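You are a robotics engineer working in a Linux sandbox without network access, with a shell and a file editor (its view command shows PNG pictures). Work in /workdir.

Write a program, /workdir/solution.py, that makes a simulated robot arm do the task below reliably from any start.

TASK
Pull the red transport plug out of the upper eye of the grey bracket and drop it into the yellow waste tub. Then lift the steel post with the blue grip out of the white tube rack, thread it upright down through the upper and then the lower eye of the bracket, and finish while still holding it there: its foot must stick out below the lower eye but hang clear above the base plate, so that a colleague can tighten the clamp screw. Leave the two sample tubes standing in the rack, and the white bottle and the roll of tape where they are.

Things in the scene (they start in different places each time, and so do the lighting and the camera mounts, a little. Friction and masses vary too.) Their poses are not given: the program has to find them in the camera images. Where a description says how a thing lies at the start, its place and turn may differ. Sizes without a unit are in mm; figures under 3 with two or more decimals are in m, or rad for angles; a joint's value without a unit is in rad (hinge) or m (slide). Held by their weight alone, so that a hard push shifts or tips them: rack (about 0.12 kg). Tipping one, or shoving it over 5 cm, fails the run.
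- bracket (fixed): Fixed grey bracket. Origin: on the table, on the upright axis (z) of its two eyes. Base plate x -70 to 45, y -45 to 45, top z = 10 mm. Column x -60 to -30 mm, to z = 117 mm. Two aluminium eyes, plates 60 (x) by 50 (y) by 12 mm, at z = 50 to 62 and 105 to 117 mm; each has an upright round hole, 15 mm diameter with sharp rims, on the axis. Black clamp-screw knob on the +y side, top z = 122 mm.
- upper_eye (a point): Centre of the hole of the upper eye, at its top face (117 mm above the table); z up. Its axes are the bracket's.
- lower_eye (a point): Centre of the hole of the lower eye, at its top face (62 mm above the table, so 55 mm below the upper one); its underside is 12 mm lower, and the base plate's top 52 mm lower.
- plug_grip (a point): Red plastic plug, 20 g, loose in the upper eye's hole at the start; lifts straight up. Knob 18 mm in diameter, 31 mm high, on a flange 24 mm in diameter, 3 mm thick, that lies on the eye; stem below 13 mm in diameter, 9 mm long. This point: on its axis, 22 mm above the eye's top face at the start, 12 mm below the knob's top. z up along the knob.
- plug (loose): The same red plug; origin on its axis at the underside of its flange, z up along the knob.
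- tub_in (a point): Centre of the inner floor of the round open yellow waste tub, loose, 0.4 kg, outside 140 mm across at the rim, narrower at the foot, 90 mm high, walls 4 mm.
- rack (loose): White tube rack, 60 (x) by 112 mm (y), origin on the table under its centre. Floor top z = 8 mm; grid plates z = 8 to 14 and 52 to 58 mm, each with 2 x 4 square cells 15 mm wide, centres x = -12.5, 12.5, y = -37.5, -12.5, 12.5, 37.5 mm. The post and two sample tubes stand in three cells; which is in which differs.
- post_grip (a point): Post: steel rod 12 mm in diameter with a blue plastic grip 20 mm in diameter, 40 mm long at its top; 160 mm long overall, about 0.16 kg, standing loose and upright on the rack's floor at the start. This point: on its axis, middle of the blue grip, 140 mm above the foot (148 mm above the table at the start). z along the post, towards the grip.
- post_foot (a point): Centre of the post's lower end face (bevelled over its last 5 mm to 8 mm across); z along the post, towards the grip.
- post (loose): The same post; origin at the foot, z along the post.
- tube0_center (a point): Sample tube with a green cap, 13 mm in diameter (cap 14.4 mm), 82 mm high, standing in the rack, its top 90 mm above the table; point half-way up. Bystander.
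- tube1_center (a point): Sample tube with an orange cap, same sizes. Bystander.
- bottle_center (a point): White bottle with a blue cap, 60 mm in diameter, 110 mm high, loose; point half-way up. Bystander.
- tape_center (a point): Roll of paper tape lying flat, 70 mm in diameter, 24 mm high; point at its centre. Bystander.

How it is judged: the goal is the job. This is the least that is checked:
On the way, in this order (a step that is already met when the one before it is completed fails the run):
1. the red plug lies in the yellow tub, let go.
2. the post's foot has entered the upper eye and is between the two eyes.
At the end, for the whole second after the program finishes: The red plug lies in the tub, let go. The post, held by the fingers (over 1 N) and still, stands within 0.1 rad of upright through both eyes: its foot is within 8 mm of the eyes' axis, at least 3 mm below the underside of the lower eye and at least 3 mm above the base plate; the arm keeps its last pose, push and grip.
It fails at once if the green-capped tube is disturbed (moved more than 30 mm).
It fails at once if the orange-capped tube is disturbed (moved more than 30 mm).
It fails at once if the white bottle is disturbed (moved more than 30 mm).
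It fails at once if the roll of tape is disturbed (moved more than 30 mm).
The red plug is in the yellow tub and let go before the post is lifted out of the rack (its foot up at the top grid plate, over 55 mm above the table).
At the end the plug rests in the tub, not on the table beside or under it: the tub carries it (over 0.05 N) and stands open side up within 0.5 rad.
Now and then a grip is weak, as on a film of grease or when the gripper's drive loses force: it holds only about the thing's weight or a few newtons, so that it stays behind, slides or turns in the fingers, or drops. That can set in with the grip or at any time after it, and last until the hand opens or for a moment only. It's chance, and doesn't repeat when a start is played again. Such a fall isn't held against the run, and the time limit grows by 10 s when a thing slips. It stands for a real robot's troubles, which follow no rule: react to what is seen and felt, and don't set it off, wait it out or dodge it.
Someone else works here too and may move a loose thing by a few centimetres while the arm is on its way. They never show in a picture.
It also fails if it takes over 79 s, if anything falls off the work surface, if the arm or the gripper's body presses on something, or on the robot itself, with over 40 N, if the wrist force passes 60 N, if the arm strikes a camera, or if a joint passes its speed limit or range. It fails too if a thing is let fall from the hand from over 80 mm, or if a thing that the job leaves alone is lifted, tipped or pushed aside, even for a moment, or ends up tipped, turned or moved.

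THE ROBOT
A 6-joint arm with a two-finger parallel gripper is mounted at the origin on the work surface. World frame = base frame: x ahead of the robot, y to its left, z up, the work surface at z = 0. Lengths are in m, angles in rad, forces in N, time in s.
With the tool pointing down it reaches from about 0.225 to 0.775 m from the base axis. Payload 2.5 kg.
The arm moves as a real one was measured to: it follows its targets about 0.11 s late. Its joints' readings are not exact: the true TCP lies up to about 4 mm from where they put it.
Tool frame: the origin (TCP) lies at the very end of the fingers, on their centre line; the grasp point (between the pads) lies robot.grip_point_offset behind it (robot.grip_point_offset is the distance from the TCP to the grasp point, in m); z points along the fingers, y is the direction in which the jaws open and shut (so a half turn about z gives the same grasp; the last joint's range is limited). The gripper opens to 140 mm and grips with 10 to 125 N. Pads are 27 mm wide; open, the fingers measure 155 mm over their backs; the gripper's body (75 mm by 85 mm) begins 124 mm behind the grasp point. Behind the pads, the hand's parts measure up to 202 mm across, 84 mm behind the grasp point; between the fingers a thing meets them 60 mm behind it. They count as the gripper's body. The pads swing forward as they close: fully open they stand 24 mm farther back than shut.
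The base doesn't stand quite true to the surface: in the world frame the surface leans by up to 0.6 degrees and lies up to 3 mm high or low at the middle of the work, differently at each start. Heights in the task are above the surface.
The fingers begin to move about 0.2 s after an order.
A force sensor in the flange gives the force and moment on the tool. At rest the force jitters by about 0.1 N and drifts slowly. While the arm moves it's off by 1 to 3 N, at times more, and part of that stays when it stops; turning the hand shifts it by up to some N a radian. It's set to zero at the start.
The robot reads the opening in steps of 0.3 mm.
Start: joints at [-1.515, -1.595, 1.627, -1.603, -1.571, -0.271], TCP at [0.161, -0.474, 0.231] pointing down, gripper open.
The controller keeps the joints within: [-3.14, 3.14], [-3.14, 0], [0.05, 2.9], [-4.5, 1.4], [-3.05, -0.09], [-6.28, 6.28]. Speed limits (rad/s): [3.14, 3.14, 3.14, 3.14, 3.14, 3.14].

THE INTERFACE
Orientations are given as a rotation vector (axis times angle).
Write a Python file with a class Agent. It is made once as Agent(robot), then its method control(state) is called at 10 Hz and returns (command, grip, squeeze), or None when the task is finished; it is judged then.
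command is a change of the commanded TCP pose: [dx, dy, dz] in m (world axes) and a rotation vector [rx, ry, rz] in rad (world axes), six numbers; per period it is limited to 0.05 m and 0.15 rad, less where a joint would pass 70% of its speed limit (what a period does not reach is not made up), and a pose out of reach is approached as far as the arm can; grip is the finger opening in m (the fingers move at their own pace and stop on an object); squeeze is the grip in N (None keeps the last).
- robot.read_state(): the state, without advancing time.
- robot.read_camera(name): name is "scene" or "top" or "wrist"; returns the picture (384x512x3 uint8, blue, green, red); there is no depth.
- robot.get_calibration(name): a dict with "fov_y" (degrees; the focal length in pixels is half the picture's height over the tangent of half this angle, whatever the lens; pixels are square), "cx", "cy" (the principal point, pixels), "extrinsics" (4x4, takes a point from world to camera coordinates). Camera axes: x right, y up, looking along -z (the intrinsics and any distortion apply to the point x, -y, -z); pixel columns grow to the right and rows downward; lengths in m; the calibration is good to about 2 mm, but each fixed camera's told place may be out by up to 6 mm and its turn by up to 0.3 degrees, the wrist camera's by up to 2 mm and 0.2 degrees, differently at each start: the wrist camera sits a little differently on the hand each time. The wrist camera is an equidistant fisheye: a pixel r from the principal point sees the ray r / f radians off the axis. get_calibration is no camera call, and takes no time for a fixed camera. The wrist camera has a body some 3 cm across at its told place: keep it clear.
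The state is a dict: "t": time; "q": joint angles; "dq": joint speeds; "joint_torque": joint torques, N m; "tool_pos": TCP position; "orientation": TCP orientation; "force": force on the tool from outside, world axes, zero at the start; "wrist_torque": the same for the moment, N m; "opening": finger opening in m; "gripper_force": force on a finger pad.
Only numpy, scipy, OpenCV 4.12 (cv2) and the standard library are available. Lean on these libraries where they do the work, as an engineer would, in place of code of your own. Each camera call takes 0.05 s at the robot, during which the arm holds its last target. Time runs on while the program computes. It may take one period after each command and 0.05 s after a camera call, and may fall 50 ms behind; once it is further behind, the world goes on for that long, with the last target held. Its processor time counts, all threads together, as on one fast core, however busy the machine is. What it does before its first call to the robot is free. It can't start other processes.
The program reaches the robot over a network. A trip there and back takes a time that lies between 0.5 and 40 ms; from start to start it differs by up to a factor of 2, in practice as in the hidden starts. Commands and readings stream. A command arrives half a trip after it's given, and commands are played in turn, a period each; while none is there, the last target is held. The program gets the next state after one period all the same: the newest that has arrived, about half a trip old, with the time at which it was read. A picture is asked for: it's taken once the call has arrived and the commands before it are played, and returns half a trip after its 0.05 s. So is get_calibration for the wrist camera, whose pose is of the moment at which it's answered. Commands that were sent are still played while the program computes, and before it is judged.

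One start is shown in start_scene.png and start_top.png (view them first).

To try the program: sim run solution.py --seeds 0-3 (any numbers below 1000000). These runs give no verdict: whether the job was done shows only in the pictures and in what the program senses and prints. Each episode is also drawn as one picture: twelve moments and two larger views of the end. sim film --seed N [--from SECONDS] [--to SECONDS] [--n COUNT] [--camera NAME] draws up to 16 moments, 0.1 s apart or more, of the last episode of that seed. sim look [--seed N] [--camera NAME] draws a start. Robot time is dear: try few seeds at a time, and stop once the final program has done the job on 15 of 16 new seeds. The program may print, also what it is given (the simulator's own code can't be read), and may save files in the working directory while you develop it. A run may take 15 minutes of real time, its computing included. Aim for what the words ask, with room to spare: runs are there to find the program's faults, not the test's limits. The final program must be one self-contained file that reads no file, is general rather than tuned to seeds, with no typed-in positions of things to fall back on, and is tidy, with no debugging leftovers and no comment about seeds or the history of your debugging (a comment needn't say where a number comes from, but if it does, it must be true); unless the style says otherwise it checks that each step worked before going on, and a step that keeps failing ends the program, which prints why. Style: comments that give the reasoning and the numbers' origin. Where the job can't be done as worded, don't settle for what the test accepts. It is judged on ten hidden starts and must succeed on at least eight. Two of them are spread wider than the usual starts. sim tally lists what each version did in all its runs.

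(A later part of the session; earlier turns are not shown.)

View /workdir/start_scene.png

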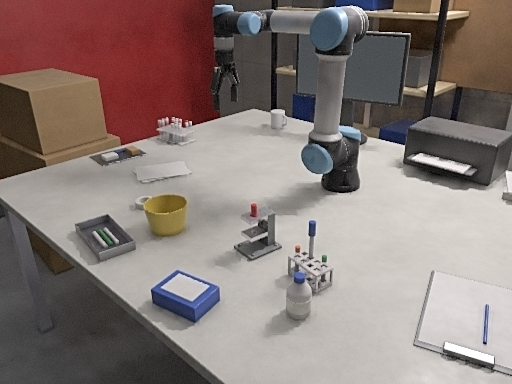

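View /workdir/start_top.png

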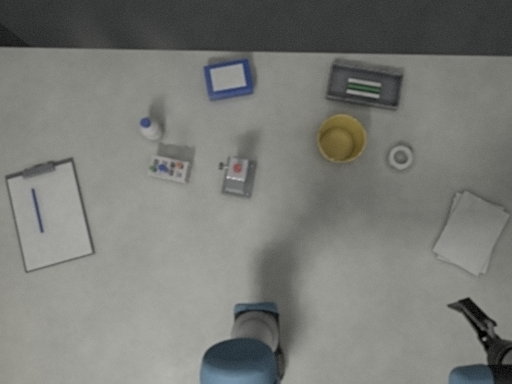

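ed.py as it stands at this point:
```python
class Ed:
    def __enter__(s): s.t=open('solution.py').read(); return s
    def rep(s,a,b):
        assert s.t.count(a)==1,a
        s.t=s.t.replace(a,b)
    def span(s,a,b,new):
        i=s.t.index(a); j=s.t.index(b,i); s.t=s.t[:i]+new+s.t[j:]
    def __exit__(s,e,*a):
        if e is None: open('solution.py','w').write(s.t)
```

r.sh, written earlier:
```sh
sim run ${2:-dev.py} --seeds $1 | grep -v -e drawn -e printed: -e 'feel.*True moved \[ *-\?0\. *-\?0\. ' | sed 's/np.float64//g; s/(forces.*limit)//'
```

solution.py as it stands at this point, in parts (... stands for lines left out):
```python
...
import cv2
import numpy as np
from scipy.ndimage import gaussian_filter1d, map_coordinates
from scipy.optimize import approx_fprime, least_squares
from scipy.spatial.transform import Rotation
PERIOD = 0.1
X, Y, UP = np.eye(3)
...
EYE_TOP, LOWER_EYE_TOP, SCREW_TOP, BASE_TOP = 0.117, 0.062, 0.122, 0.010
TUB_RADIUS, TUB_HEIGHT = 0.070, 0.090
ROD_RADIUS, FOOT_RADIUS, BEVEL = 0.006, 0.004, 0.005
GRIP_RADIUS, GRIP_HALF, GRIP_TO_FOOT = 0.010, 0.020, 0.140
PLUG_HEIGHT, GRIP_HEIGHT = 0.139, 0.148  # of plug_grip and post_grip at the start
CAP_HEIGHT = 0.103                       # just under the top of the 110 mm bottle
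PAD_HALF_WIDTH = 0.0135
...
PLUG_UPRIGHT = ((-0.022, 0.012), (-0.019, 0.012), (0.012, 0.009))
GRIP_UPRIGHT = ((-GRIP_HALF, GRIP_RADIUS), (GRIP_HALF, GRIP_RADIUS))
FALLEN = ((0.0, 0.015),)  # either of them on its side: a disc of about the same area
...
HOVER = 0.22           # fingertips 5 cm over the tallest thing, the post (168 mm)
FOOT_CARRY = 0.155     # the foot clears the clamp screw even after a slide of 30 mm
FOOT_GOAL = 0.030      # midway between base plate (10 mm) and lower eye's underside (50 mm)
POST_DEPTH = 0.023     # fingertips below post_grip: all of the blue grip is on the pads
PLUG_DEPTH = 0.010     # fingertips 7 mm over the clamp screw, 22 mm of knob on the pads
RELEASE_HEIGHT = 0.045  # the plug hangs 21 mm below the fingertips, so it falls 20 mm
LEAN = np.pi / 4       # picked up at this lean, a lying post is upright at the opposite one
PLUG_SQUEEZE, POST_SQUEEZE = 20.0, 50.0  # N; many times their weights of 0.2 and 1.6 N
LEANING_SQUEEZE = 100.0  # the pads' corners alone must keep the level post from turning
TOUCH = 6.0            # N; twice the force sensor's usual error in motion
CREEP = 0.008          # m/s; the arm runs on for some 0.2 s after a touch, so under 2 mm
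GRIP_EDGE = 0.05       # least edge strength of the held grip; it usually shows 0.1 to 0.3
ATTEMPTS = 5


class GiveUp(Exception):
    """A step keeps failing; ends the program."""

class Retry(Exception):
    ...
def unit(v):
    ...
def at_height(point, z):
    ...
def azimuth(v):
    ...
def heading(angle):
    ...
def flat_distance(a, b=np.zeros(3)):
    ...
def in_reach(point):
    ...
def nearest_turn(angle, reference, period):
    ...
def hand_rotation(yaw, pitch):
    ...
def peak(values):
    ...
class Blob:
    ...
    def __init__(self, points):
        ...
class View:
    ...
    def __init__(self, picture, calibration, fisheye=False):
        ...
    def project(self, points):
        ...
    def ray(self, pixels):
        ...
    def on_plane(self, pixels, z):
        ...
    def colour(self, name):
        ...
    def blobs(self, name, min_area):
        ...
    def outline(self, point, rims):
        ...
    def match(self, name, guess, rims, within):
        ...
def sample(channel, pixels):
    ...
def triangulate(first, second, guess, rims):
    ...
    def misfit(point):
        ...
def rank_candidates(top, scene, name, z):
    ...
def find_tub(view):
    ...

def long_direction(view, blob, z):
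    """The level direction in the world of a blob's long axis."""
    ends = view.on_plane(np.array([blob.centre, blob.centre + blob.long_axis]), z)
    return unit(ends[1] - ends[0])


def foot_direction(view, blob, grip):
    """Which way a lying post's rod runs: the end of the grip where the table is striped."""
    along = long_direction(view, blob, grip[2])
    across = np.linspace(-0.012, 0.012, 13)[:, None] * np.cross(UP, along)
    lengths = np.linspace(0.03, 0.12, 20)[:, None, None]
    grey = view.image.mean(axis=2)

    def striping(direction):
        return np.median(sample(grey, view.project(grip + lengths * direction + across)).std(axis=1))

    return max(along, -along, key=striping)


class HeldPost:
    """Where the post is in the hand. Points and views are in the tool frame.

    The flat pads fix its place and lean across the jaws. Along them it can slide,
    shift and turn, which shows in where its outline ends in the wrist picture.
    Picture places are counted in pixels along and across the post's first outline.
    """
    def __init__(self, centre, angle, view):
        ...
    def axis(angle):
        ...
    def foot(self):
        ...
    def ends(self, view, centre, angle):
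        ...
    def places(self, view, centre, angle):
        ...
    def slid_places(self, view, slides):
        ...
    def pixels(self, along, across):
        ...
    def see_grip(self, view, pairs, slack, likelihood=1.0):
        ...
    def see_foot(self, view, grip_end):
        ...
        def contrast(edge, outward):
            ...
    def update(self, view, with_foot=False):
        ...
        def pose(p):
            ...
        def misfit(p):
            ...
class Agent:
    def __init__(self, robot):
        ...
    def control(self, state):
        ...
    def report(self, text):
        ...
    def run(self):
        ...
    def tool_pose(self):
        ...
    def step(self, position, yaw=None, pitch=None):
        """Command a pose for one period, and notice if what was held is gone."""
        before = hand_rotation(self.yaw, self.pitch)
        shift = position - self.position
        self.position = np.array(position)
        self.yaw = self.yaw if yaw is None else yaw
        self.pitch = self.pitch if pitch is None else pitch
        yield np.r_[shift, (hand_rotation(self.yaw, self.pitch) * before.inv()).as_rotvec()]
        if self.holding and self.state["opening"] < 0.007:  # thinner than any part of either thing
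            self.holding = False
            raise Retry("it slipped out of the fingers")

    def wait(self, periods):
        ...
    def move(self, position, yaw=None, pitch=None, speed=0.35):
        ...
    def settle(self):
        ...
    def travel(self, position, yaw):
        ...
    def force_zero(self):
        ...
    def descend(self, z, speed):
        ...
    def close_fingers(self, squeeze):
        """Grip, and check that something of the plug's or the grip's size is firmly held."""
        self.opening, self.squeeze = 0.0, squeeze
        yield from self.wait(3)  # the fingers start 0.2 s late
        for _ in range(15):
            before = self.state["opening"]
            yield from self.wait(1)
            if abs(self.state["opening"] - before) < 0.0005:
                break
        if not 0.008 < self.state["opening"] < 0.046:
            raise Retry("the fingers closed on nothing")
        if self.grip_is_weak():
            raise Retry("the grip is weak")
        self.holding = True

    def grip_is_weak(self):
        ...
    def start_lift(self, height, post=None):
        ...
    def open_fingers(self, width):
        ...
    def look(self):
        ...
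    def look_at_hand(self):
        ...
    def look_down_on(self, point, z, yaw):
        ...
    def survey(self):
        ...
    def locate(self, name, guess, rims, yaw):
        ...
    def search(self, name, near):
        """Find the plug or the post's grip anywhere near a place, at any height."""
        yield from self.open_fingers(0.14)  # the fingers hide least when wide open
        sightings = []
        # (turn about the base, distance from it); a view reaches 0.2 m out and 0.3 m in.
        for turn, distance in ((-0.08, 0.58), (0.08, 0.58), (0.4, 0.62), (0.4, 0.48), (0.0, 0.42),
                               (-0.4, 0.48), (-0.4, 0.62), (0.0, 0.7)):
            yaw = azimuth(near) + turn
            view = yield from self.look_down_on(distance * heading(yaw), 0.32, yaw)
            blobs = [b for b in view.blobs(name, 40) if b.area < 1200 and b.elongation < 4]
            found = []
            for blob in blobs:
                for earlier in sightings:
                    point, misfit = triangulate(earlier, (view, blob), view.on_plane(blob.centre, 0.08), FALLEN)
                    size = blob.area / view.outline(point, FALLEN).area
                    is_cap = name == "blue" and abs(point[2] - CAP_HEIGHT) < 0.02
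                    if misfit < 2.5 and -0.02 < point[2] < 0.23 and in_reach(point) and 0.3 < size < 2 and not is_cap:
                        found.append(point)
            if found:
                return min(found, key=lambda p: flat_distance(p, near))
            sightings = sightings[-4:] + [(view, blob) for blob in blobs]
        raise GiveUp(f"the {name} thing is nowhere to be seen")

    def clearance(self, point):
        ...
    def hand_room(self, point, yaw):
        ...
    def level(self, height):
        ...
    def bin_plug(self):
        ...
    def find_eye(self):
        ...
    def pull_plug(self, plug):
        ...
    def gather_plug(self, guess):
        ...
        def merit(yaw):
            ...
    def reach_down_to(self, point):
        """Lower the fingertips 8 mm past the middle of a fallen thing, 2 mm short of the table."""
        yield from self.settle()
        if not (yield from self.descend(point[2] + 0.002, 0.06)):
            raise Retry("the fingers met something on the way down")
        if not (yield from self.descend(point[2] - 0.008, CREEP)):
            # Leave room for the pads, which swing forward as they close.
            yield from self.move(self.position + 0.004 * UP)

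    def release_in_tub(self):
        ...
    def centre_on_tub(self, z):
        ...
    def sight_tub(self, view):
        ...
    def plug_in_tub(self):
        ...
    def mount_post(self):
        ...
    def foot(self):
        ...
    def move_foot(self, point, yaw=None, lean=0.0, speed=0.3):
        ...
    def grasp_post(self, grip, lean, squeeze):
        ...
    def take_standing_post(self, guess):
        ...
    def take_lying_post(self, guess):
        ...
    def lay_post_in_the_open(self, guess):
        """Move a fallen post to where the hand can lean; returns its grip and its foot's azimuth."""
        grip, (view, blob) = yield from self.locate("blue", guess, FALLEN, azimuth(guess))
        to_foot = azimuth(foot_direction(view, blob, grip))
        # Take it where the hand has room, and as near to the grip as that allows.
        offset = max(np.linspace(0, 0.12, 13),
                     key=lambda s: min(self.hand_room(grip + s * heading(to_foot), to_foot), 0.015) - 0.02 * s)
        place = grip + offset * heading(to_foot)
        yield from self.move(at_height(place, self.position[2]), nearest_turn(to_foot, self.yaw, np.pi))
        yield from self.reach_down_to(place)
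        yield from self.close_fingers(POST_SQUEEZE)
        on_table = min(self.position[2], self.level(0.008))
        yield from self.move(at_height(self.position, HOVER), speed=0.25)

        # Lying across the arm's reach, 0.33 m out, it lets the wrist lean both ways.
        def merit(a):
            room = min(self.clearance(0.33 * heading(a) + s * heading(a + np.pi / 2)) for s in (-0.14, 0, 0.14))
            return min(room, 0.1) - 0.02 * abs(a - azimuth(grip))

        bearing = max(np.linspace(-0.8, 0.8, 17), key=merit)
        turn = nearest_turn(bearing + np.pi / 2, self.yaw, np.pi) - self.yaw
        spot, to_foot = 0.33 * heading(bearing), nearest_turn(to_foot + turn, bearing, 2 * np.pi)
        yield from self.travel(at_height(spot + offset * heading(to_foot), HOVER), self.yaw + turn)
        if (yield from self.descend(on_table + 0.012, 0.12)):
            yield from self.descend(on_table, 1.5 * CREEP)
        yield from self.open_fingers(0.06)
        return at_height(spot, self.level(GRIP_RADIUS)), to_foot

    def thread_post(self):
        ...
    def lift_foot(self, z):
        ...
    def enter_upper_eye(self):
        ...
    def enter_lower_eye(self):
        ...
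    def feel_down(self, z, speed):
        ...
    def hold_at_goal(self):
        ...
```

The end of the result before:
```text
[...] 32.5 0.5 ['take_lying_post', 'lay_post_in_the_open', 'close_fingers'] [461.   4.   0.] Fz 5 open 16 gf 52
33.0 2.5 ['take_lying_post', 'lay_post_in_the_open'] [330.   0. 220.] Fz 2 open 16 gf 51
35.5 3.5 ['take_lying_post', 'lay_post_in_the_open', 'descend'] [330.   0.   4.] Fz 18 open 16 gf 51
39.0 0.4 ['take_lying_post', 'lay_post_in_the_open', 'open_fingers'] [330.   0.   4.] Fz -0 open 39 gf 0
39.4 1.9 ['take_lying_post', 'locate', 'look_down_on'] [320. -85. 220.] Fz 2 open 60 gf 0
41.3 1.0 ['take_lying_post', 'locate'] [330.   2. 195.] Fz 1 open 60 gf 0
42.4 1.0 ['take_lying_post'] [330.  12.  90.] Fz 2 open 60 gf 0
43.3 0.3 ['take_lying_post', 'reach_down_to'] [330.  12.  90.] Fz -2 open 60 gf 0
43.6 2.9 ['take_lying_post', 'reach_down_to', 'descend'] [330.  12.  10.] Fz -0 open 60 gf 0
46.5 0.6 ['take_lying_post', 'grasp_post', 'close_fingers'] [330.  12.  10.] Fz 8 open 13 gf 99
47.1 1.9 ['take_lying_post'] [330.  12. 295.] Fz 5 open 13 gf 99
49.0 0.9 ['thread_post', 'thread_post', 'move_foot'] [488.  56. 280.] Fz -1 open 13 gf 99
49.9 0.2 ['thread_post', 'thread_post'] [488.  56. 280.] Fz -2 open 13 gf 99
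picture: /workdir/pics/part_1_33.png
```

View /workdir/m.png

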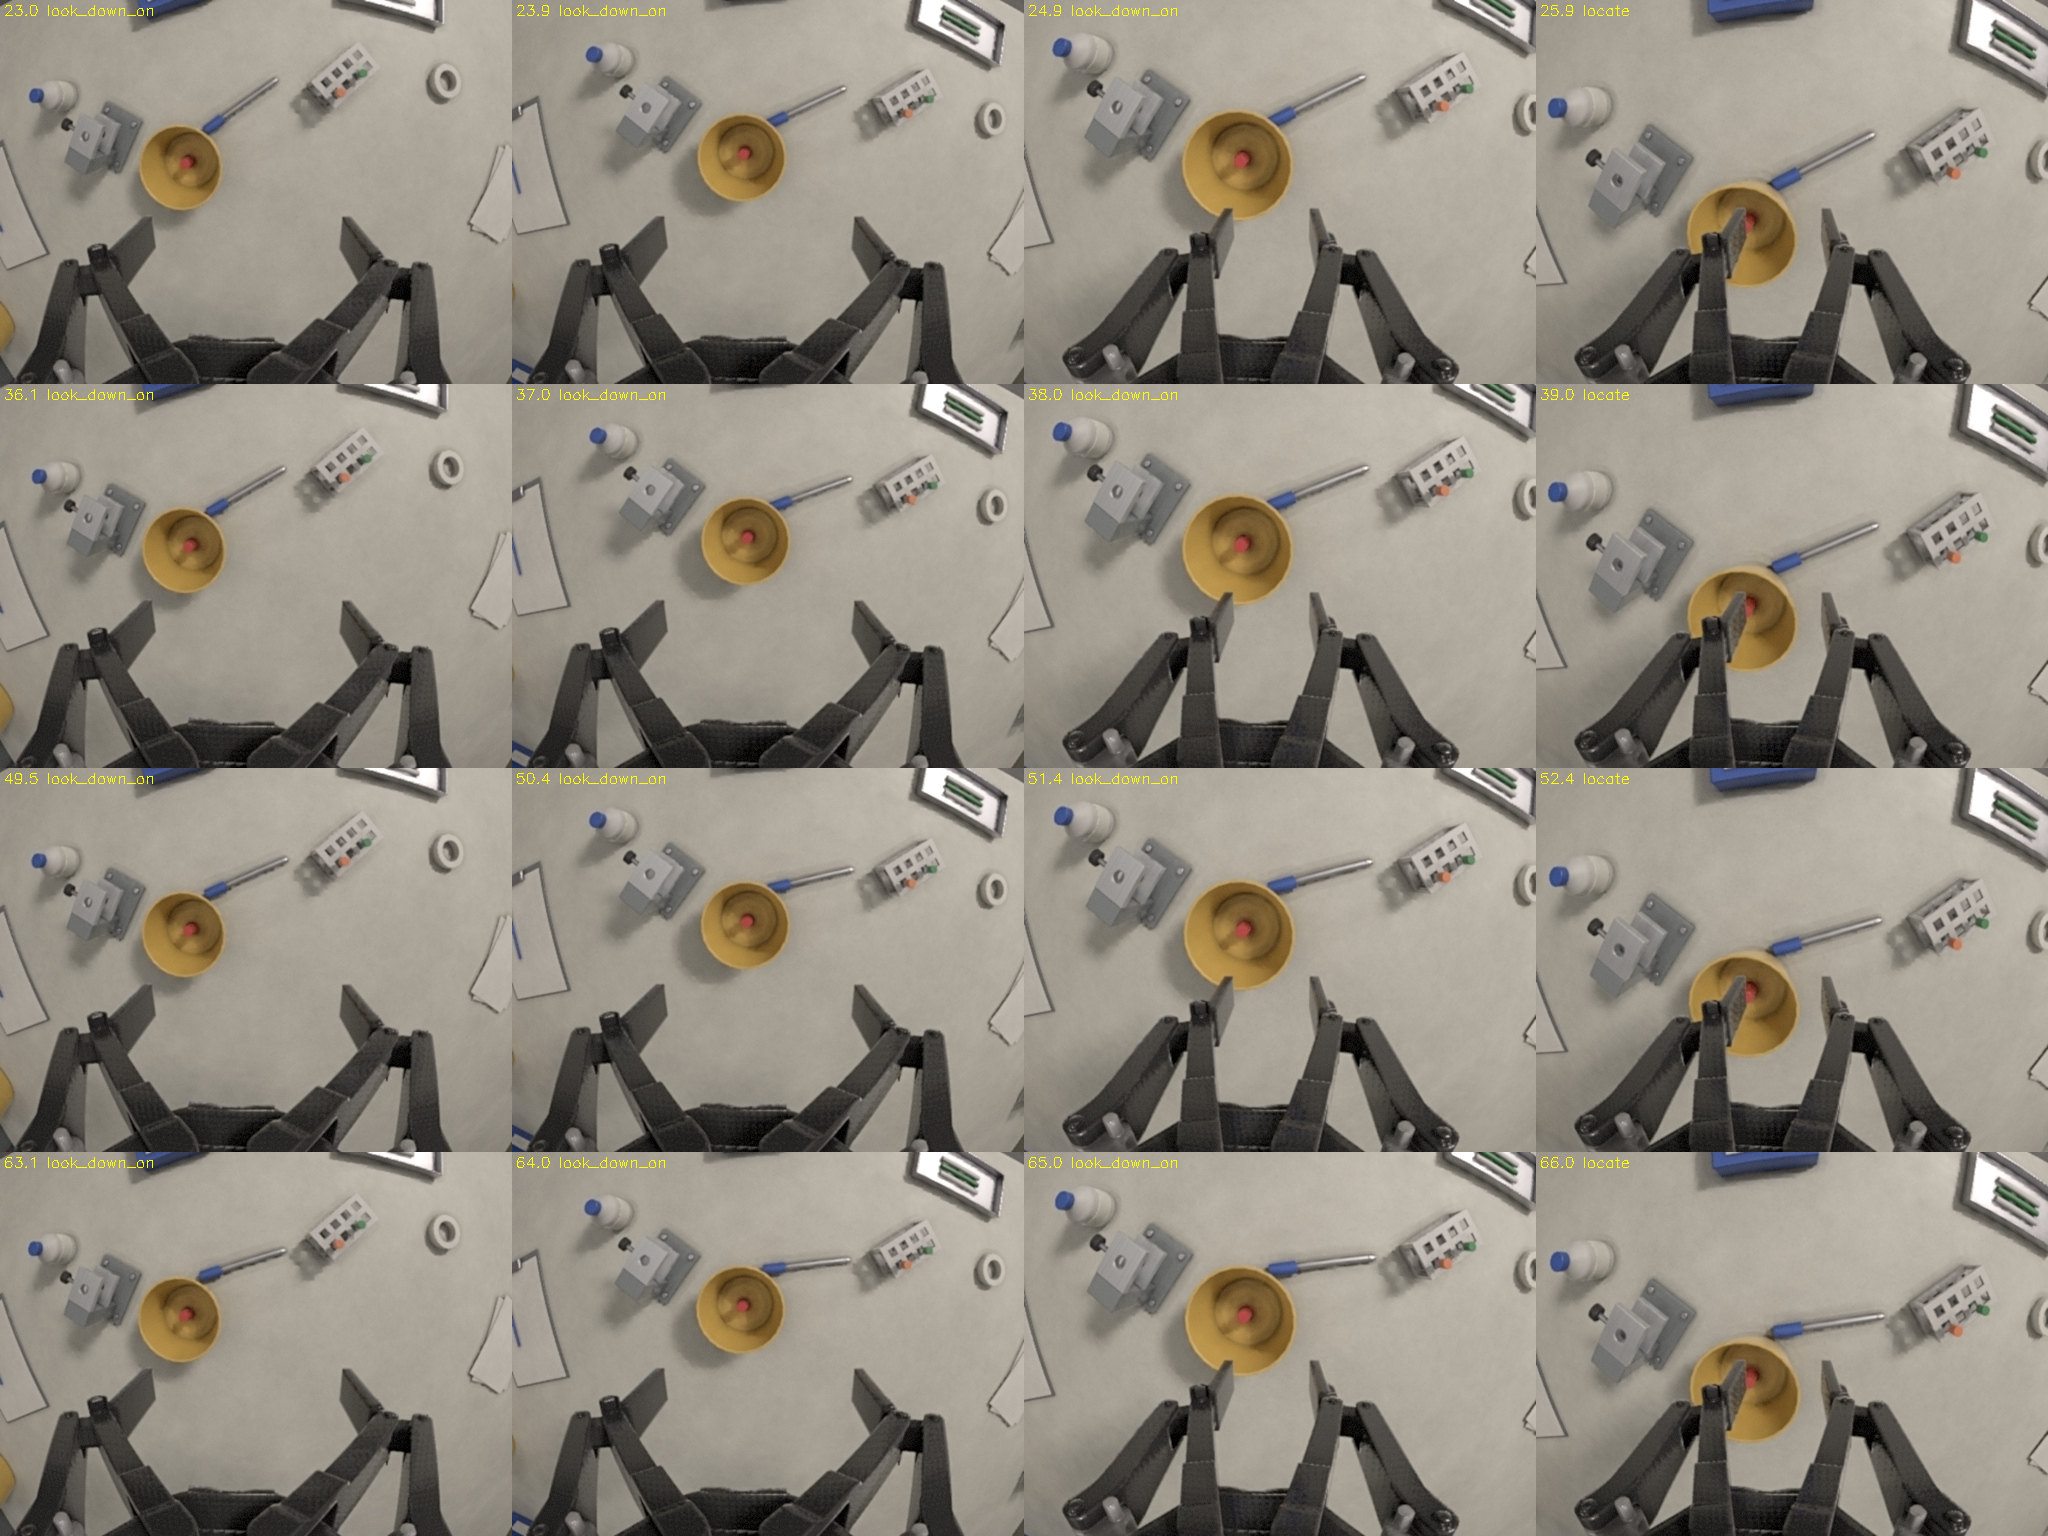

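```bash
cd /workdir; python3 - <<'E'
from ed import Ed
with Ed() as e:
    e.span("def foot_direction","class HeldPost",'''def foot_azimuth(view, blob, grip):
    """Which way a lying post's rod runs: where a stripe differs from the ground on both sides."""
    lengths = np.linspace(0.03, 0.12, 20)[:, None, None]
    widths = np.array([-0.013, -0.005, -0.0025, 0.0, 0.0025, 0.005, 0.013])[:, None]
    grey = view.image.mean(axis=2)

    def stripe(angle):
        band = sample(grey, view.project(grip + lengths * heading(angle) + widths * heading(angle + np.pi / 2)))
        left, right = (np.abs(band[:, 1:-1] - band[:, [side]]).mean(axis=1) for side in (0, -1))
        return np.median(np.minimum(left, right))

    along = azimuth(long_direction(view, blob, grip[2]))
    return max([along + end + turn for end in (0, np.pi) for turn in np.linspace(-0.3, 0.3, 21)], key=stripe)


''')
    e.rep("azimuth(foot_direction(view, blob, grip))","foot_azimuth(view, blob, grip)")
    e.rep('self.state["opening"] < 0.007:  # thinner than any part of either thing','self.state["opening"] < EMPTY:')
    e.rep('if not 0.008 < self.state["opening"] < 0.046:','if not EMPTY < self.state["opening"] < 0.046:  # the plug is 43 mm long')
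    e.rep("GRIP_EDGE = 0.05 ","EMPTY = 0.004          # opening with nothing held; squeezed, even the bare rod reads 7 mm\nGRIP_EDGE = 0.05 ")
    e.rep('''        yield from self.open_fingers(0.14)  # the fingers hide least when wide open
''','''        yield from self.open_fingers(max(self.opening, 0.05))
        yield from self.move(at_height(self.position, max(self.position[2], 0.25)))
        self.opening = 0.14  # up here there's room, and wide open the fingers hide least
''')
    e.rep('''        if not (yield from self.descend(point[2] + 0.002, 0.06)):''','''        speed = 0.07 if self.hand_room(point, self.yaw) > 0.008 else 0.035  # slow where it may touch
        if not (yield from self.descend(point[2] + 0.002, speed)):''')
E
cat > i.py <<'E'
import pickle,numpy as np
from solution import *
def T(st):
    p=np.eye(4); p[:3,:3]=Rotation.from_rotvec(st['orientation']).as_matrix(); p[:3,3]=st['tool_pos']; return p
for f in [1346,2,24051,11144,529,11552]:
    log,sh,m=pickle.load(open(f'd/run_{f}.pkl','rb'))
    for k,s in enumerate(sh):
        if s[3]=='locate' and s[0]['t']>24:
            q=sh[k-1]; v=View(cv2.imdecode(q[2],1),dict(m,extrinsics=m['extrinsics']@np.linalg.inv(T(q[0]))),True); g=at_height(s[0]['tool_pos'],.01); b=v.match('blue',g,FALLEN,.01)
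            if b: print(f,round(s[0]['t']),np.degrees([azimuth(long_direction(v,b,.01)),foot_azimuth(v,b,v.on_plane(b.centre,.01))]).round()%360)
E
python3 i.py; echo '{"drop":{"a":["thread_post/move_foot",5]}}' > opt.json; sh r.sh 28
```

View /workdir/pics/part_1_33.png

```text
1346 26 [116. 303.]
1346 39 [111.  94.]
1346 52 [104.  96.]
1346 66 [ 99. 282.]
2 26 [60. 58.]
2 42 [270.  88.]
24051 34 [74. 78.]
24051 53 [242.  65.]
11144 31 [118. 120.]
11144 50 [297. 120.]
529 34 [108. 292.]
529 53 [ 78. 261.]
11552 25 [41. 39.]
11552 44 [50. 48.]
seed 28: ran (62.83 s)
  peaks : {'wrist_N': 6.11, 'joint_speed': 0.43}
    id 1346
     13.6 s  the plug lies in the tub
    INJECT drop 20.625
     21.4 s  post: it slipped out of the fingers
       held True [-7.9 -0.  -5.6] -> [-7.7 -2.9 -4.2] ang -0.709 foot [ 83.5  -2.9 102.1] bias [-5.3 -5. ]
       feel 54.2 True moved [ -0.6  -0.  -23. ] maxF [1.9 1.1 1. ]
       feel 60.4 True moved [  0.4  -0.8 -20. ] maxF [1.7 3.5 3.4]
     61.5 s  done: the post is held through both eyes
    eye [574.4 258.1 120.6] foot [574.2 257.3  33.6]
1 run
```

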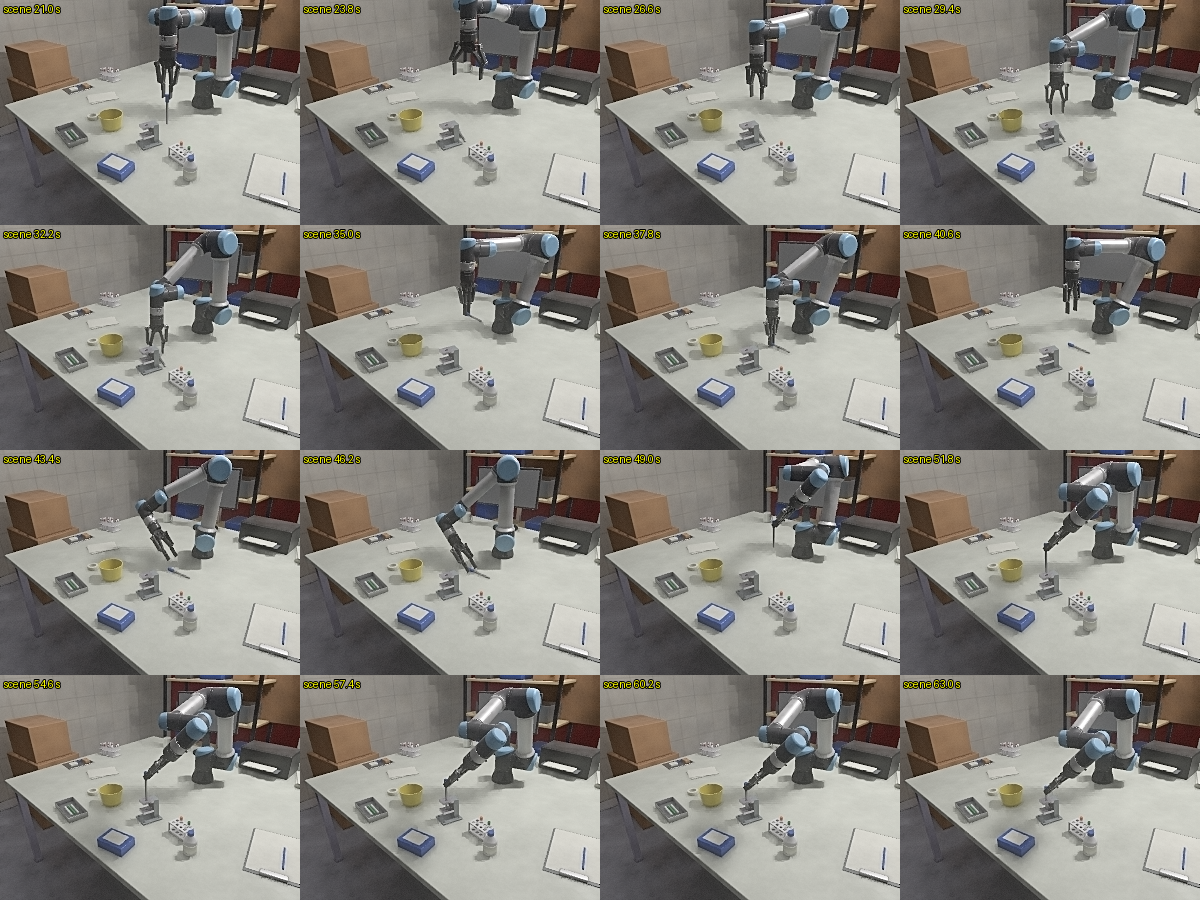

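```bash
cd /workdir; python3 - <<'E'
from ed import Ed
with Ed() as e:
    e.rep('''    grey = view.image.mean(axis=2)

    def stripe''','''    grey = np.where(view.colour("yellow") > 0.13, 1.0, view.image.mean(axis=2))  # the tub counts as table

    def stripe''')
    e.rep("return np.median(np.minimum(left, right))","return np.percentile(np.minimum(left, right), 25)")
E
python3 i.py; cat solution.py; python3 -m pyflakes solution.py; awk 'length>120' solution.py
```

```text
1346 26 [115. 302.]
1346 41 [ 95. 275.]
2 26 [60. 60.]
2 42 [270.  90.]
24051 34 [74. 78.]
24051 53 [242.  65.]
11144 31 [118. 120.]
11144 50 [297. 120.]
529 34 [108. 292.]
529 53 [ 78. 261.]
11552 25 [41. 39.]
11552 44 [50. 48.]
"""Bin the red transport plug, then thread the steel post through the bracket's eyes.

The fixed cameras only say roughly where to look. Whatever has to be exact (a 12 mm
rod in 15 mm holes) is measured with the wrist camera: the eyes' axis from the plug
that sits in it, and the post's foot while it is held. The camera's mounting error
is in both measurements and cancels. Each approach to a surface is guarded by force.

The job is written as generators that yield one motion command per control period.
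"""
import cv2
import numpy as np
from scipy.ndimage import gaussian_filter1d, map_coordinates
from scipy.optimize import approx_fprime, least_squares
from scipy.spatial.transform import Rotation

PERIOD = 0.1
X, Y, UP = np.eye(3)

# ---- Sizes from the task description (m) ----
EYE_TOP, LOWER_EYE_TOP, SCREW_TOP, BASE_TOP = 0.117, 0.062, 0.122, 0.010
TUB_RADIUS, TUB_HEIGHT = 0.070, 0.090
ROD_RADIUS, FOOT_RADIUS, BEVEL = 0.006, 0.004, 0.005
GRIP_RADIUS, GRIP_HALF, GRIP_TO_FOOT = 0.010, 0.020, 0.140
PLUG_HEIGHT, GRIP_HEIGHT = 0.139, 0.148  # of plug_grip and post_grip at the start
CAP_HEIGHT = 0.103                       # just under the top of the 110 mm bottle
PAD_HALF_WIDTH = 0.0135
# Outlines, as (height above the thing's grip point, radius) of each rim.
PLUG_UPRIGHT = ((-0.022, 0.012), (-0.019, 0.012), (0.012, 0.009))
GRIP_UPRIGHT = ((-GRIP_HALF, GRIP_RADIUS), (GRIP_HALF, GRIP_RADIUS))
FALLEN = ((0.0, 0.015),)  # either of them on its side: a disc of about the same area

# ---- Choices ----
HOVER = 0.22           # fingertips 5 cm over the tallest thing, the post (168 mm)
FOOT_CARRY = 0.155     # the foot clears the clamp screw even after a slide of 30 mm
FOOT_GOAL = 0.030      # midway between base plate (10 mm) and lower eye's underside (50 mm)
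POST_DEPTH = 0.023     # fingertips below post_grip: all of the blue grip is on the pads
PLUG_DEPTH = 0.010     # fingertips 7 mm over the clamp screw, 22 mm of knob on the pads
RELEASE_HEIGHT = 0.045  # the plug hangs 21 mm below the fingertips, so it falls 20 mm
LEAN = np.pi / 4       # picked up at this lean, a lying post is upright at the opposite one
PLUG_SQUEEZE, POST_SQUEEZE = 20.0, 50.0  # N; many times their weights of 0.2 and 1.6 N
LEANING_SQUEEZE = 100.0  # the pads' corners alone must keep the level post from turning
TOUCH = 6.0            # N; twice the force sensor's usual error in motion
CREEP = 0.008          # m/s; the arm runs on for some 0.2 s after a touch, so under 2 mm
EMPTY = 0.004          # opening with nothing held; squeezed, even the bare rod reads 7 mm
GRIP_EDGE = 0.05       # least edge strength of the held grip; it usually shows 0.1 to 0.3
ATTEMPTS = 5


class GiveUp(Exception):
    """A step keeps failing; ends the program."""


class Retry(Exception):
    """A step failed in a way that looking again and starting it over can mend."""


def unit(v):
    return v / np.linalg.norm(v)


def at_height(point, z):
    return np.array([point[0], point[1], z])


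def azimuth(v):
    return np.arctan2(v[1], v[0])


def heading(angle):
    return np.array([np.cos(angle), np.sin(angle), 0.0])


def flat_distance(a, b=np.zeros(3)):
    return np.linalg.norm(a[:2] - b[:2])


def in_reach(point):
    return 0.2 < flat_distance(point) < 0.8


def nearest_turn(angle, reference, period):
    """`angle`, plus the multiple of `period` that brings it nearest to `reference`."""
    return angle + period * np.round((reference - angle) / period)


def hand_rotation(yaw, pitch):
    """Fingers down and the camera's side towards `yaw`, then pitched about the jaws' axis."""
    return Rotation.from_euler("ZYX", [yaw, pitch, np.pi])


def peak(values):
    """Place of the highest value, refined by a parabola through its neighbours."""
    i = int(np.clip(np.argmax(values), 1, len(values) - 2))
    a, b, c = values[i - 1:i + 2]
    return i + np.clip(0.5 * (a - c) / min(a - 2 * b + c, -1e-9), -1, 1)


# ------------------------------------------------------------------ seeing

class Blob:
    """The convex hull of some picture points; highlights and notches don't shift it."""

    def __init__(self, points):
        self.hull = cv2.convexHull(np.asarray(points, np.float32)).reshape(-1, 2)
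        m = cv2.moments(self.hull)
        self.area = m["m00"]
        self.centre = np.array([m["m10"], m["m01"]]) / m["m00"]
        spreads, axes = np.linalg.eigh([[m["mu20"], m["mu11"]], [m["mu11"], m["mu02"]]])
        self.long_axis = axes[:, 1]
        self.elongation = np.sqrt(spreads[1] / spreads[0])


class View:
    """One picture with its camera model."""

    def __init__(self, picture, calibration, fisheye=False):
        self.fisheye = fisheye
        self.focal = picture.shape[0] / 2 / np.tan(np.radians(calibration["fov_y"]) / 2)
        self.centre = np.array([calibration["cx"], calibration["cy"]])
        to_camera = np.diag([1.0, -1.0, -1.0, 1.0]) @ calibration["extrinsics"]
        self.rotation = to_camera[:3, :3]
        self.origin = -self.rotation.T @ to_camera[:3, 3]
        # The grey table fills most of the middle rows, so dividing by their
        # median removes the light's colour and strength.
        table = np.median(picture[100:250:3, ::3].reshape(-1, 3), axis=0)
        self.image = (picture / np.maximum(table, 1)).astype(np.float32)

    def project(self, points):
        p = (np.asarray(points) - self.origin) @ self.rotation.T
        p = p[..., :2] / p[..., 2:]
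        if self.fisheye:
            r = np.linalg.norm(p, axis=-1, keepdims=True) + 1e-12
            p = p * np.arctan(r) / r
        return self.centre + self.focal * p

    def ray(self, pixels):
        p = (np.asarray(pixels) - self.centre) / self.focal
        if self.fisheye:
            r = np.linalg.norm(p, axis=-1, keepdims=True) + 1e-12
            p = p * np.tan(r) / r
        return np.concatenate([p, np.ones_like(p[..., :1])], axis=-1) @ self.rotation

    def on_plane(self, pixels, z):
        d = self.ray(pixels)
        return self.origin + d * (z - self.origin[2]) / d[..., 2:]

    def colour(self, name):
        """How strongly each pixel shows a colour: 0 for grey, about 0.3 on the things."""
        b, g, r = cv2.split(self.image)
        if name == "red":  # more green than blue counts against it: that is the orange cap
            excess = r - np.maximum(g, b) - 1.5 * np.maximum(g - b, 0)
        elif name == "blue":
            excess = b - np.maximum(g, r)
        else:
            excess = np.minimum(r, g) - b
        # The 0.15 keeps the noise in black pixels from passing as colour.
        return excess / (np.maximum(np.maximum(b, g), r) + 0.15)

    def blobs(self, name, min_area):
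        level = 0.10 if name == "blue" else 0.13  # seen at a glancing angle the grip is pale
        mask = (self.colour(name) > level).astype(np.uint8)
        mask = cv2.morphologyEx(mask, cv2.MORPH_CLOSE, np.ones((3, 3), np.uint8))
        outlines, _ = cv2.findContours(mask, cv2.RETR_EXTERNAL, cv2.CHAIN_APPROX_NONE)
        return [Blob(o) for o in outlines if cv2.contourArea(o) >= min_area]

    def outline(self, point, rims):
        """The blob that an upright round thing at `point` would make."""
        angles = np.linspace(0, 2 * np.pi, 24, endpoint=False)
        ring = np.column_stack([np.cos(angles), np.sin(angles), np.zeros(24)])
        return Blob(self.project(np.vstack([point + z * UP + r * ring for z, r in rims])))

    def match(self, name, guess, rims, within):
        """The blob of about the right size nearest to `guess`, or None."""
        area = self.outline(guess, rims).area
        found = [(flat_distance(self.on_plane(b.centre, guess[2]), guess), b)
                 for b in self.blobs(name, 0.35 * area) if b.area < 2 * area]
        distance, blob = min(found, key=lambda f: f[0], default=(np.inf, None))
        return blob if distance < within else None


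def sample(channel, pixels):
    return map_coordinates(channel, [pixels[..., 1], pixels[..., 0]], order=1, mode="nearest")


def triangulate(first, second, guess, rims):
    """The point whose outlines fit two (view, blob) pairs, and the misfit in pixels.

    The second view is oblique. There an upright thing's side can be too pale to
    count, so its height is taken from where its outline ends at the top.
    """
    upright = rims is not FALLEN
    view, blob = second
    upward = unit(view.project(guess + 0.01 * UP) - view.project(guess))

    def misfit(point):
        model = view.outline(point, rims)
        offset = model.centre - blob.centre
        if upright:
            offset += upward * ((model.hull @ upward).max() - (blob.hull @ upward).max() - offset @ upward)
        return np.r_[first[0].outline(point, rims).centre - first[1].centre, offset]

    # Hulls are single precision, so slopes are taken over half a millimetre.
    fit = least_squares(misfit, guess, lambda p: approx_fprime(p, misfit, 0.0005), max_nfev=6)
    # Against their stated heights, plug and post both come out 4 mm low on average this way.
    return fit.x + (0.004 * UP if upright else 0.0), np.linalg.norm(fit.fun)


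def rank_candidates(top, scene, name, z):
    """Small things of a colour in the fixed views, likeliest to be at height z first.

    Only a thing at that height shows up where expected in both views, which tells
    the post's grip from the bottle's cap (some 20 pixels off).
    """
    window = np.ones((13, 13), np.uint8)  # the two calibrations disagree by up to 6 pixels
    nearby = [(view, cv2.dilate(cv2.blur(view.colour(name), (3, 3)), window)) for view in (top, scene)]
    points = []
    for view in (top, scene):  # the top view places things better, so it has the first say
        for blob in view.blobs(name, 5):
            point = view.on_plane(blob.centre, z)
            if blob.area < 250 and in_reach(point) and all(flat_distance(point, p) > 0.04 for p in points):
                points.append(point)
    return sorted(points, key=lambda p: -min(sample(strength, view.project(p[None]))[0] for view, strength in nearby))


def find_tub(view):
    """Centre of the tub's rim, from a circle fitted to the yellow outline; None if unseen."""
    for blob in sorted(view.blobs("yellow", 400), key=lambda b: -b.area):
        rim = view.on_plane(blob.hull, TUB_HEIGHT)[:, :2]
        fit = least_squares(lambda c: np.linalg.norm(rim - c, axis=1) - TUB_RADIUS,
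                            rim.mean(axis=0), loss="cauchy", f_scale=0.003)
        if in_reach(fit.x) and np.median(np.abs(fit.fun)) < 0.008 and np.ptp(rim, axis=0).max() > 0.1:
            return at_height(fit.x, TUB_HEIGHT)
    return None


def long_direction(view, blob, z):
    """The level direction in the world of a blob's long axis."""
    ends = view.on_plane(np.array([blob.centre, blob.centre + blob.long_axis]), z)
    return unit(ends[1] - ends[0])


def foot_azimuth(view, blob, grip):
    """Which way a lying post's rod runs: where a stripe differs from the ground on both sides."""
    lengths = np.linspace(0.03, 0.12, 20)[:, None, None]
    widths = np.array([-0.013, -0.005, -0.0025, 0.0, 0.0025, 0.005, 0.013])[:, None]
    grey = np.where(view.colour("yellow") > 0.13, 1.0, view.image.mean(axis=2))  # the tub counts as table

    def stripe(angle):
        band = sample(grey, view.project(grip + lengths * heading(angle) + widths * heading(angle + np.pi / 2)))
        left, right = (np.abs(band[:, 1:-1] - band[:, [side]]).mean(axis=1) for side in (0, -1))
        return np.percentile(np.minimum(left, right), 25)

    along = azimuth(long_direction(view, blob, grip[2]))
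    return max([along + end + turn for end in (0, np.pi) for turn in np.linspace(-0.3, 0.3, 21)], key=stripe)


class HeldPost:
    """Where the post is in the hand. Points and views are in the tool frame.

    The flat pads fix its place and lean across the jaws. Along them it can slide,
    shift and turn, which shows in where its outline ends in the wrist picture.
    Picture places are counted in pixels along and across the post's first outline.
    """

    def __init__(self, centre, angle, view):
        self.centre, self.angle = centre, angle
        self.slid = 0.0  # summed travel along its own axis
        ends = view.project(self.ends(view, centre, angle))
        self.origin, self.along = ends[0], unit(ends[2] - ends[0])
        self.across = np.array([-self.along[1], self.along[0]])
        # The grip's ends are only used for changes from this first picture,
        # so it doesn't matter exactly where their blurred edges are taken to be.
        # As a rule the top shows 4.4 pixels inside the ideal outline, the underside on it.
        usual = np.array([4.4, 0.0])
        pairs = self.slid_places(view, np.arange(-0.010, 0.0101, 0.002)) + usual
        seen, strength = self.see_grip(view, pairs, 1 if abs(angle) < 0.1 else 4)  # less sure if leaning
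        self.bias = seen - self.places(view, centre, angle)[:2] if strength > GRIP_EDGE else usual

    @staticmethod
    def axis(angle):
        return np.array([np.sin(angle), 0.0, -np.cos(angle)])

    @property
    def foot(self):
        return self.centre - GRIP_TO_FOOT * self.axis(self.angle)

    def ends(self, view, centre, angle):
        """The rim points that end the outlines of the grip (top, underside) and the foot."""
        axis = self.axis(angle)
        foot = centre - GRIP_TO_FOOT * axis
        sight = view.origin - foot
        near = unit(sight - axis * (sight @ axis))
        bevel_shows = (sight @ near) / (sight @ axis) > (ROD_RADIUS - FOOT_RADIUS) / BEVEL
        return np.array([centre + GRIP_HALF * axis - GRIP_RADIUS * near,
                         centre - GRIP_HALF * axis + GRIP_RADIUS * near,
                         foot + (FOOT_RADIUS * near if bevel_shows else BEVEL * axis + ROD_RADIUS * near)])

    def places(self, view, centre, angle):
        return (view.project(self.ends(view, centre, angle)) - self.origin) @ self.along

    def slid_places(self, view, slides):
        """Where the grip's two ends would show after each of some slides up its axis."""
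        axis = self.axis(self.angle)
        return np.array([self.places(view, self.centre + s * axis, self.angle)[:2] for s in slides])

    def pixels(self, along, across):
        return self.origin + along[..., None] * self.along + across[..., None] * self.across

    def see_grip(self, view, pairs, slack, likelihood=1.0):
        """Of the possible (top, underside) places, the pair that has an edge at both.

        Returns the edges' places, each within `slack` pixels of the pair's, and their
        strength. Asking for both keeps out the edges of the bracket behind the grip.
        """
        places = np.arange(-40, 130, 0.5)
        strip = self.pixels(places[:, None], np.arange(-3.0, 4.0)[None])
< truncated lines 329-677 >
....005
            if seated:
                plug = self.eye + (PLUG_HEIGHT - EYE_TOP) * UP
        raise GiveUp("couldn't get the plug into the tub")

    def find_eye(self):
        """The plug sits in the upper eye, so its place gives the eyes' axis and height."""
        self.opening = 0.06
        for guess in self.plugs:
            try:
                plug, _ = yield from self.locate("red", guess, PLUG_UPRIGHT, azimuth(guess))
            except Retry:
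                continue
            self.eye = plug - (PLUG_HEIGHT - EYE_TOP) * UP
            return
        raise GiveUp("the wrist camera doesn't find the plug")

    def pull_plug(self, plug):
        self.opening = 0.05
        yield from self.travel(at_height(plug, HOVER - 0.025), azimuth(plug))
        if not (yield from self.descend(plug[2] - PLUG_DEPTH, 0.08)):
            raise Retry("the fingers met something on the way down")
        yield from self.close_fingers(PLUG_SQUEEZE)
        yield from self.start_lift(0.006)  # the stem is 9 mm long
        yield from self.move(at_height(plug, HOVER), speed=0.2)

    def gather_plug(self, guess):
        """Pick up a fallen plug, across its length if the hand has room for that."""
        self.opening = 0.06
        plug, (view, blob) = yield from self.locate("red", guess, FALLEN, azimuth(guess))
        length = azimuth(long_direction(view, blob, plug[2]))

        def merit(yaw):
            return min(self.hand_room(plug, yaw), 0.01) + 0.02 * (blob.elongation - 1) * abs(np.cos(yaw - length))

        yield from self.move(self.position, max(azimuth(plug) + np.linspace(-1.5, 1.5, 31), key=merit))
        yield from self.reach_down_to(plug)
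        yield from self.close_fingers(PLUG_SQUEEZE)
        yield from self.move(at_height(self.position, HOVER), speed=0.2)

    def reach_down_to(self, point):
        """Lower the fingertips 8 mm past the middle of a fallen thing, 2 mm short of the table."""
        yield from self.settle()
        speed = 0.07 if self.hand_room(point, self.yaw) > 0.008 else 0.035  # slow where it may touch
        if not (yield from self.descend(point[2] + 0.002, speed)):
            raise Retry("the fingers met something on the way down")
        if not (yield from self.descend(point[2] - 0.008, CREEP)):
            # Leave room for the pads, which swing forward as they close.
            yield from self.move(self.position + 0.004 * UP)

    def release_in_tub(self):
        """Lower the plug into the tub, following the tub if it is moved meanwhile."""
        yield from self.travel(at_height(self.tub, HOVER), azimuth(self.tub))
        yield from self.centre_on_tub(HOVER)
        for _ in range(3):
            yield from self.centre_on_tub(0.14)  # here the plug is still above the rim
            yield from self.descend(RELEASE_HEIGHT, 0.08)
            if self.position[2] < TUB_HEIGHT - 0.02:
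                yield from self.open_fingers(0.045)
                yield from self.wait(2)
                return
            yield from self.move(at_height(self.position, 0.14))
        raise GiveUp("something is in the way into the tub")

    def centre_on_tub(self, z):
        for _ in range(3):
            yield from self.move(at_height(self.tub, z))
            yield from self.settle()
            self.sight_tub(self.look())
            if flat_distance(self.tub, self.position) < 0.008:
                return

    def sight_tub(self, view):
        tub = find_tub(view)
        if tub is not None and flat_distance(tub, self.tub) < 0.1:
            self.tub = tub

    def plug_in_tub(self):
        """Whether red shows inside the tub's rim, seen from straight above."""
        view = yield from self.look_down_on(self.tub, HOVER, azimuth(self.tub))
        self.sight_tub(view)
        return any(flat_distance(view.on_plane(b.centre, 0.015), self.tub) < TUB_RADIUS
                   for b in view.blobs("red", 30))

    # ---- the post ----

    def mount_post(self):
        grip = self.rack
        for attempt in range(ATTEMPTS):
            try:
                if grip[2] > 0.125:
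                    yield from self.take_standing_post(grip)
                else:
                    yield from self.take_lying_post(grip)
                in_place = flat_distance(self.foot(), self.eye) < 0.012 and self.foot()[2] < self.level(0.04)
                if not (in_place and self.foot_has_entered):
                    yield from self.thread_post()
                yield from self.hold_at_goal()
                return
            except Retry as why:
                self.report(f"post: {why}")
            if attempt < ATTEMPTS - 1:
                grip = yield from self.search("blue", self.position)
        raise GiveUp("couldn't get the post through the eyes")

    def foot(self):
        """Where the commanded pose puts the held post's foot."""
        return self.position + hand_rotation(self.yaw, self.pitch).apply(self.held.foot)

    def move_foot(self, point, yaw=None, lean=0.0, speed=0.3):
        """Bring the foot to a point, with the post upright or leaning along the pads."""
        yaw, pitch = self.yaw if yaw is None else yaw, lean - self.held.angle
        yield from self.move(point - hand_rotation(yaw, pitch).apply(self.held.foot), yaw, pitch, speed)

    def grasp_post(self, grip, lean, squeeze):
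        """Close on the post, whose grip is at `grip` and which leans by `lean` along the pads."""
        centre = (np.linalg.inv(self.tool_pose()) @ np.r_[grip, 1])[:3]
        yield from self.close_fingers(squeeze)
        self.held = HeldPost(centre, lean - self.pitch, self.look_at_hand())

    def take_standing_post(self, guess):
        self.opening = 0.10  # 40 mm to spare on each side, should the rack be moved
        grip, from_above = yield from self.locate("blue", guess, GRIP_UPRIGHT, azimuth(guess))
        yield from self.move(at_height(grip, self.position[2]))
        depth = grip[2] - POST_DEPTH
        if flat_distance(grip, self.eye) < 0.1:
            depth = max(depth, self.level(SCREW_TOP + 0.007))
        if not (yield from self.descend(depth, 0.08)):
            raise Retry("the fingers met something on the way down")
        view = self.look()
        blob = view.match("blue", grip, GRIP_UPRIGHT, 0.012)
        if blob is None:
            raise Retry("it has been moved")
        # This close, the height is measured best. A move along the pads would show as a change in it.
        earlier, (grip, misfit) = grip, triangulate(from_above, (view, blob), grip, GRIP_UPRIGHT)
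        if misfit > 4 or abs(grip[2] - earlier[2]) > 0.007:
            raise Retry("it has been moved")
        yield from self.grasp_post(grip, 0.0, POST_SQUEEZE)
        yield from self.start_lift(0.015, self.held)

    def take_lying_post(self, guess):
        """Take a fallen post with the hand leaning, and turn it upright."""
        self.opening = 0.06
        spot, to_foot = yield from self.lay_post_in_the_open(guess)
        grip, (view, blob) = yield from self.locate("blue", spot, FALLEN, to_foot)
        to_foot = nearest_turn(azimuth(long_direction(view, blob, grip[2])), to_foot, np.pi)
        # The leaning pads' lowest corner is what has to come down beside the grip's middle.
        corner_to_tip = PAD_HALF_WIDTH * (np.cos(LEAN) * heading(to_foot) + np.sin(LEAN) * UP)
        yield from self.move(at_height(grip + corner_to_tip, 0.09), to_foot, -LEAN)
        yield from self.reach_down_to(grip + corner_to_tip)
        # The thick grip lifts that end of the post by 4 mm in 120.
        yield from self.grasp_post(grip, 0.03 - np.pi / 2, LEANING_SQUEEZE)
        # The hand rises faster than the foot swings down, so the foot clears the table.
        yield from self.move(at_height(self.position, FOOT_CARRY + GRIP_TO_FOOT), pitch=-self.held.angle)

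    def lay_post_in_the_open(self, guess):
        """Move a fallen post to where the hand can lean; returns its grip and its foot's azimuth."""
        grip, (view, blob) = yield from self.locate("blue", guess, FALLEN, azimuth(guess))
        to_foot = foot_azimuth(view, blob, grip)
        # Take it where the hand has room, and as near to the grip as that allows.
        offset = max(np.linspace(0, 0.12, 13),
                     key=lambda s: min(self.hand_room(grip + s * heading(to_foot), to_foot), 0.015) - 0.02 * s)
        place = grip + offset * heading(to_foot)
        yield from self.move(at_height(place, self.position[2]), nearest_turn(to_foot, self.yaw, np.pi))
        yield from self.reach_down_to(place)
        yield from self.close_fingers(POST_SQUEEZE)
        on_table = min(self.position[2], self.level(0.008))
        yield from self.move(at_height(self.position, HOVER), speed=0.25)

        # Lying across the arm's reach, 0.33 m out, it lets the wrist lean both ways.
        def merit(a):
            room = min(self.clearance(0.33 * heading(a) + s * heading(a + np.pi / 2)) for s in (-0.14, 0, 0.14))
            return min(room, 0.1) - 0.02 * abs(a - azimuth(grip))

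        bearing = max(np.linspace(-0.8, 0.8, 17), key=merit)
        turn = nearest_turn(bearing + np.pi / 2, self.yaw, np.pi) - self.yaw
        spot, to_foot = 0.33 * heading(bearing), nearest_turn(to_foot + turn, bearing, 2 * np.pi)
        yield from self.travel(at_height(spot + offset * heading(to_foot), HOVER), self.yaw + turn)
        if (yield from self.descend(on_table + 0.012, 0.12)):
            yield from self.descend(on_table, 1.5 * CREEP)
        yield from self.open_fingers(0.06)
        return at_height(spot, self.level(GRIP_RADIUS)), to_foot

    def thread_post(self):
        """From wherever the post is held, down through both eyes."""
        bearing = azimuth(self.eye)
        # Keep the hand's turn to the arm: the same camera pose as for the plug, if it is upright.
        yaw = bearing + nearest_turn(0.0, self.yaw - azimuth(self.position), np.pi / 2)
        # The robot's side of the things is bare table, a plain backdrop for the foot.
        lookout = at_height(heading(bearing) * max(flat_distance(self.eye) - 0.12, 0.29), self.level(FOOT_CARRY))
        for _ in range(3):
            yield from self.lift_foot(lookout[2])
            for shift in (0.0, 0.06, -0.06):
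                yield from self.move_foot(lookout + shift * heading(bearing + np.pi / 2), yaw)
                yield from self.settle()
                if self.held.update(self.look_at_hand(), with_foot=True):
                    if self.held.slid < 0.012:
                        self.held.slid = 0.0  # a short slide that has been measured does no harm
                    break
            else:
                self.report("post: its foot doesn't show; going by feel")
            if (yield from self.enter_upper_eye()) and (yield from self.enter_lower_eye()):
                return
            self.report("post: it doesn't go in; measuring it again")
        raise GiveUp("the post doesn't go through the eyes")

    def lift_foot(self, z):
        """Straight up until the foot is at z, allowing for any slide on the way."""
        for _ in range(3):
            if self.foot()[2] > z - 0.004:
                return
            yield from self.move(self.position + (z - self.foot()[2]) * UP, speed=0.18)
            self.held.update(self.look_at_hand())

    def enter_upper_eye(self):
        """Try the measured place, then rings round it, until the foot is in."""
        # The bevel catches the hole from 3.5 mm off, so tries 5 mm apart leave no gaps.
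        rings = [(0.0, 0.0)] + [(0.005, a) for a in (0, 180, 60, 120, 240, 300)]
        rings += [(0.0087, a) for a in range(30, 360, 60)] + [(0.01, 0), (0.01, 180)]
        yield from self.move_foot(at_height(self.eye, self.level(FOOT_CARRY)))
        self.held.update(self.look_at_hand())
        start = self.eye[2] + 0.009
        for radius, angle in rings:
            yield from self.move_foot(at_height(self.eye + radius * heading(self.yaw + np.radians(angle)), start))
            yield from self.settle()
            if (yield from self.feel_down(self.level(EYE_TOP - 0.014), CREEP)):
                return True
            start = self.foot()[2] + 0.003
            yield from self.move(self.position + 0.003 * UP)
        return False

    def enter_lower_eye(self):
        """On down; if the foot lands beside the lower hole, lean the post about the upper one."""
        above = self.level(LOWER_EYE_TOP + 0.008)
        pivot = at_height(self.foot(), self.eye[2] - 0.006)
        if not (yield from self.feel_down(above, 0.03)):
            return False
        self.foot_has_entered = True
        for lean in (0.0, 0.05, -0.05):
            if lean:
                yield from self.move_foot(at_height(pivot, above) - lean * (pivot[2] - above) * heading(self.yaw),
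                                          lean=lean, speed=0.02)
            if (yield from self.feel_down(self.level(LOWER_EYE_TOP - 0.012), CREEP)):
                return (yield from self.feel_down(self.level(FOOT_GOAL), 0.02))
            yield from self.move(self.position + (above - self.foot()[2]) * UP)
        return False

    def feel_down(self, z, speed):
        """Lower the foot to z, yielding sideways to the rims. False if it is stopped."""
        zero = yield from self.force_zero()
        periods, stalled, pushed_up = 0, 0, 0.0
        while self.foot()[2] > z + 1e-6 and self.position[2] > self.level(SCREW_TOP + 0.005):
            force = self.state["force"] - zero
            side = at_height(force, 0.0)
            strength = np.linalg.norm(side)
            # 0.1 mm per newton beyond the sensor's 1.5 N of noise, 0.5 mm a period at most.
            shift = side / max(strength, 1e-9) * np.clip(1e-4 * (strength - 1.5), 0, 0.0005)
            if force[2] > TOUCH:
                stalled += 1
                shift[2] = max(self.state["tool_pos"][2] - self.position[2], 0.0)
            else:
                shift[2] = -min(speed * PERIOD, self.foot()[2] - z)
            yield from self.step(self.position + shift)
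            # A weak grip lets the post ride up in the fingers without any force to feel.
            periods += 1
            if periods % 3 == 0:
                before = self.foot()[2]
                self.held.update(self.look_at_hand())
                pushed_up += self.foot()[2] - before
            if stalled > 3 or pushed_up > 0.004:
                return False
        return True

    def hold_at_goal(self):
        """Hang the foot at its goal and see that it stays; renew a grip that has slipped."""
        yield from self.move(self.position + max(self.level(FOOT_GOAL) - self.foot()[2], 0) * UP, speed=0.04)
        yield from self.wait(10)
        self.held.update(self.look_at_hand())
        if self.held.slid > 0 or self.grip_is_weak():
            # The eyes keep it upright while it stands on the base plate.
            yield from self.feel_down(self.level(BASE_TOP + 0.005), 0.015)
            raise Retry("the grip has slipped; gripping it anew")
```

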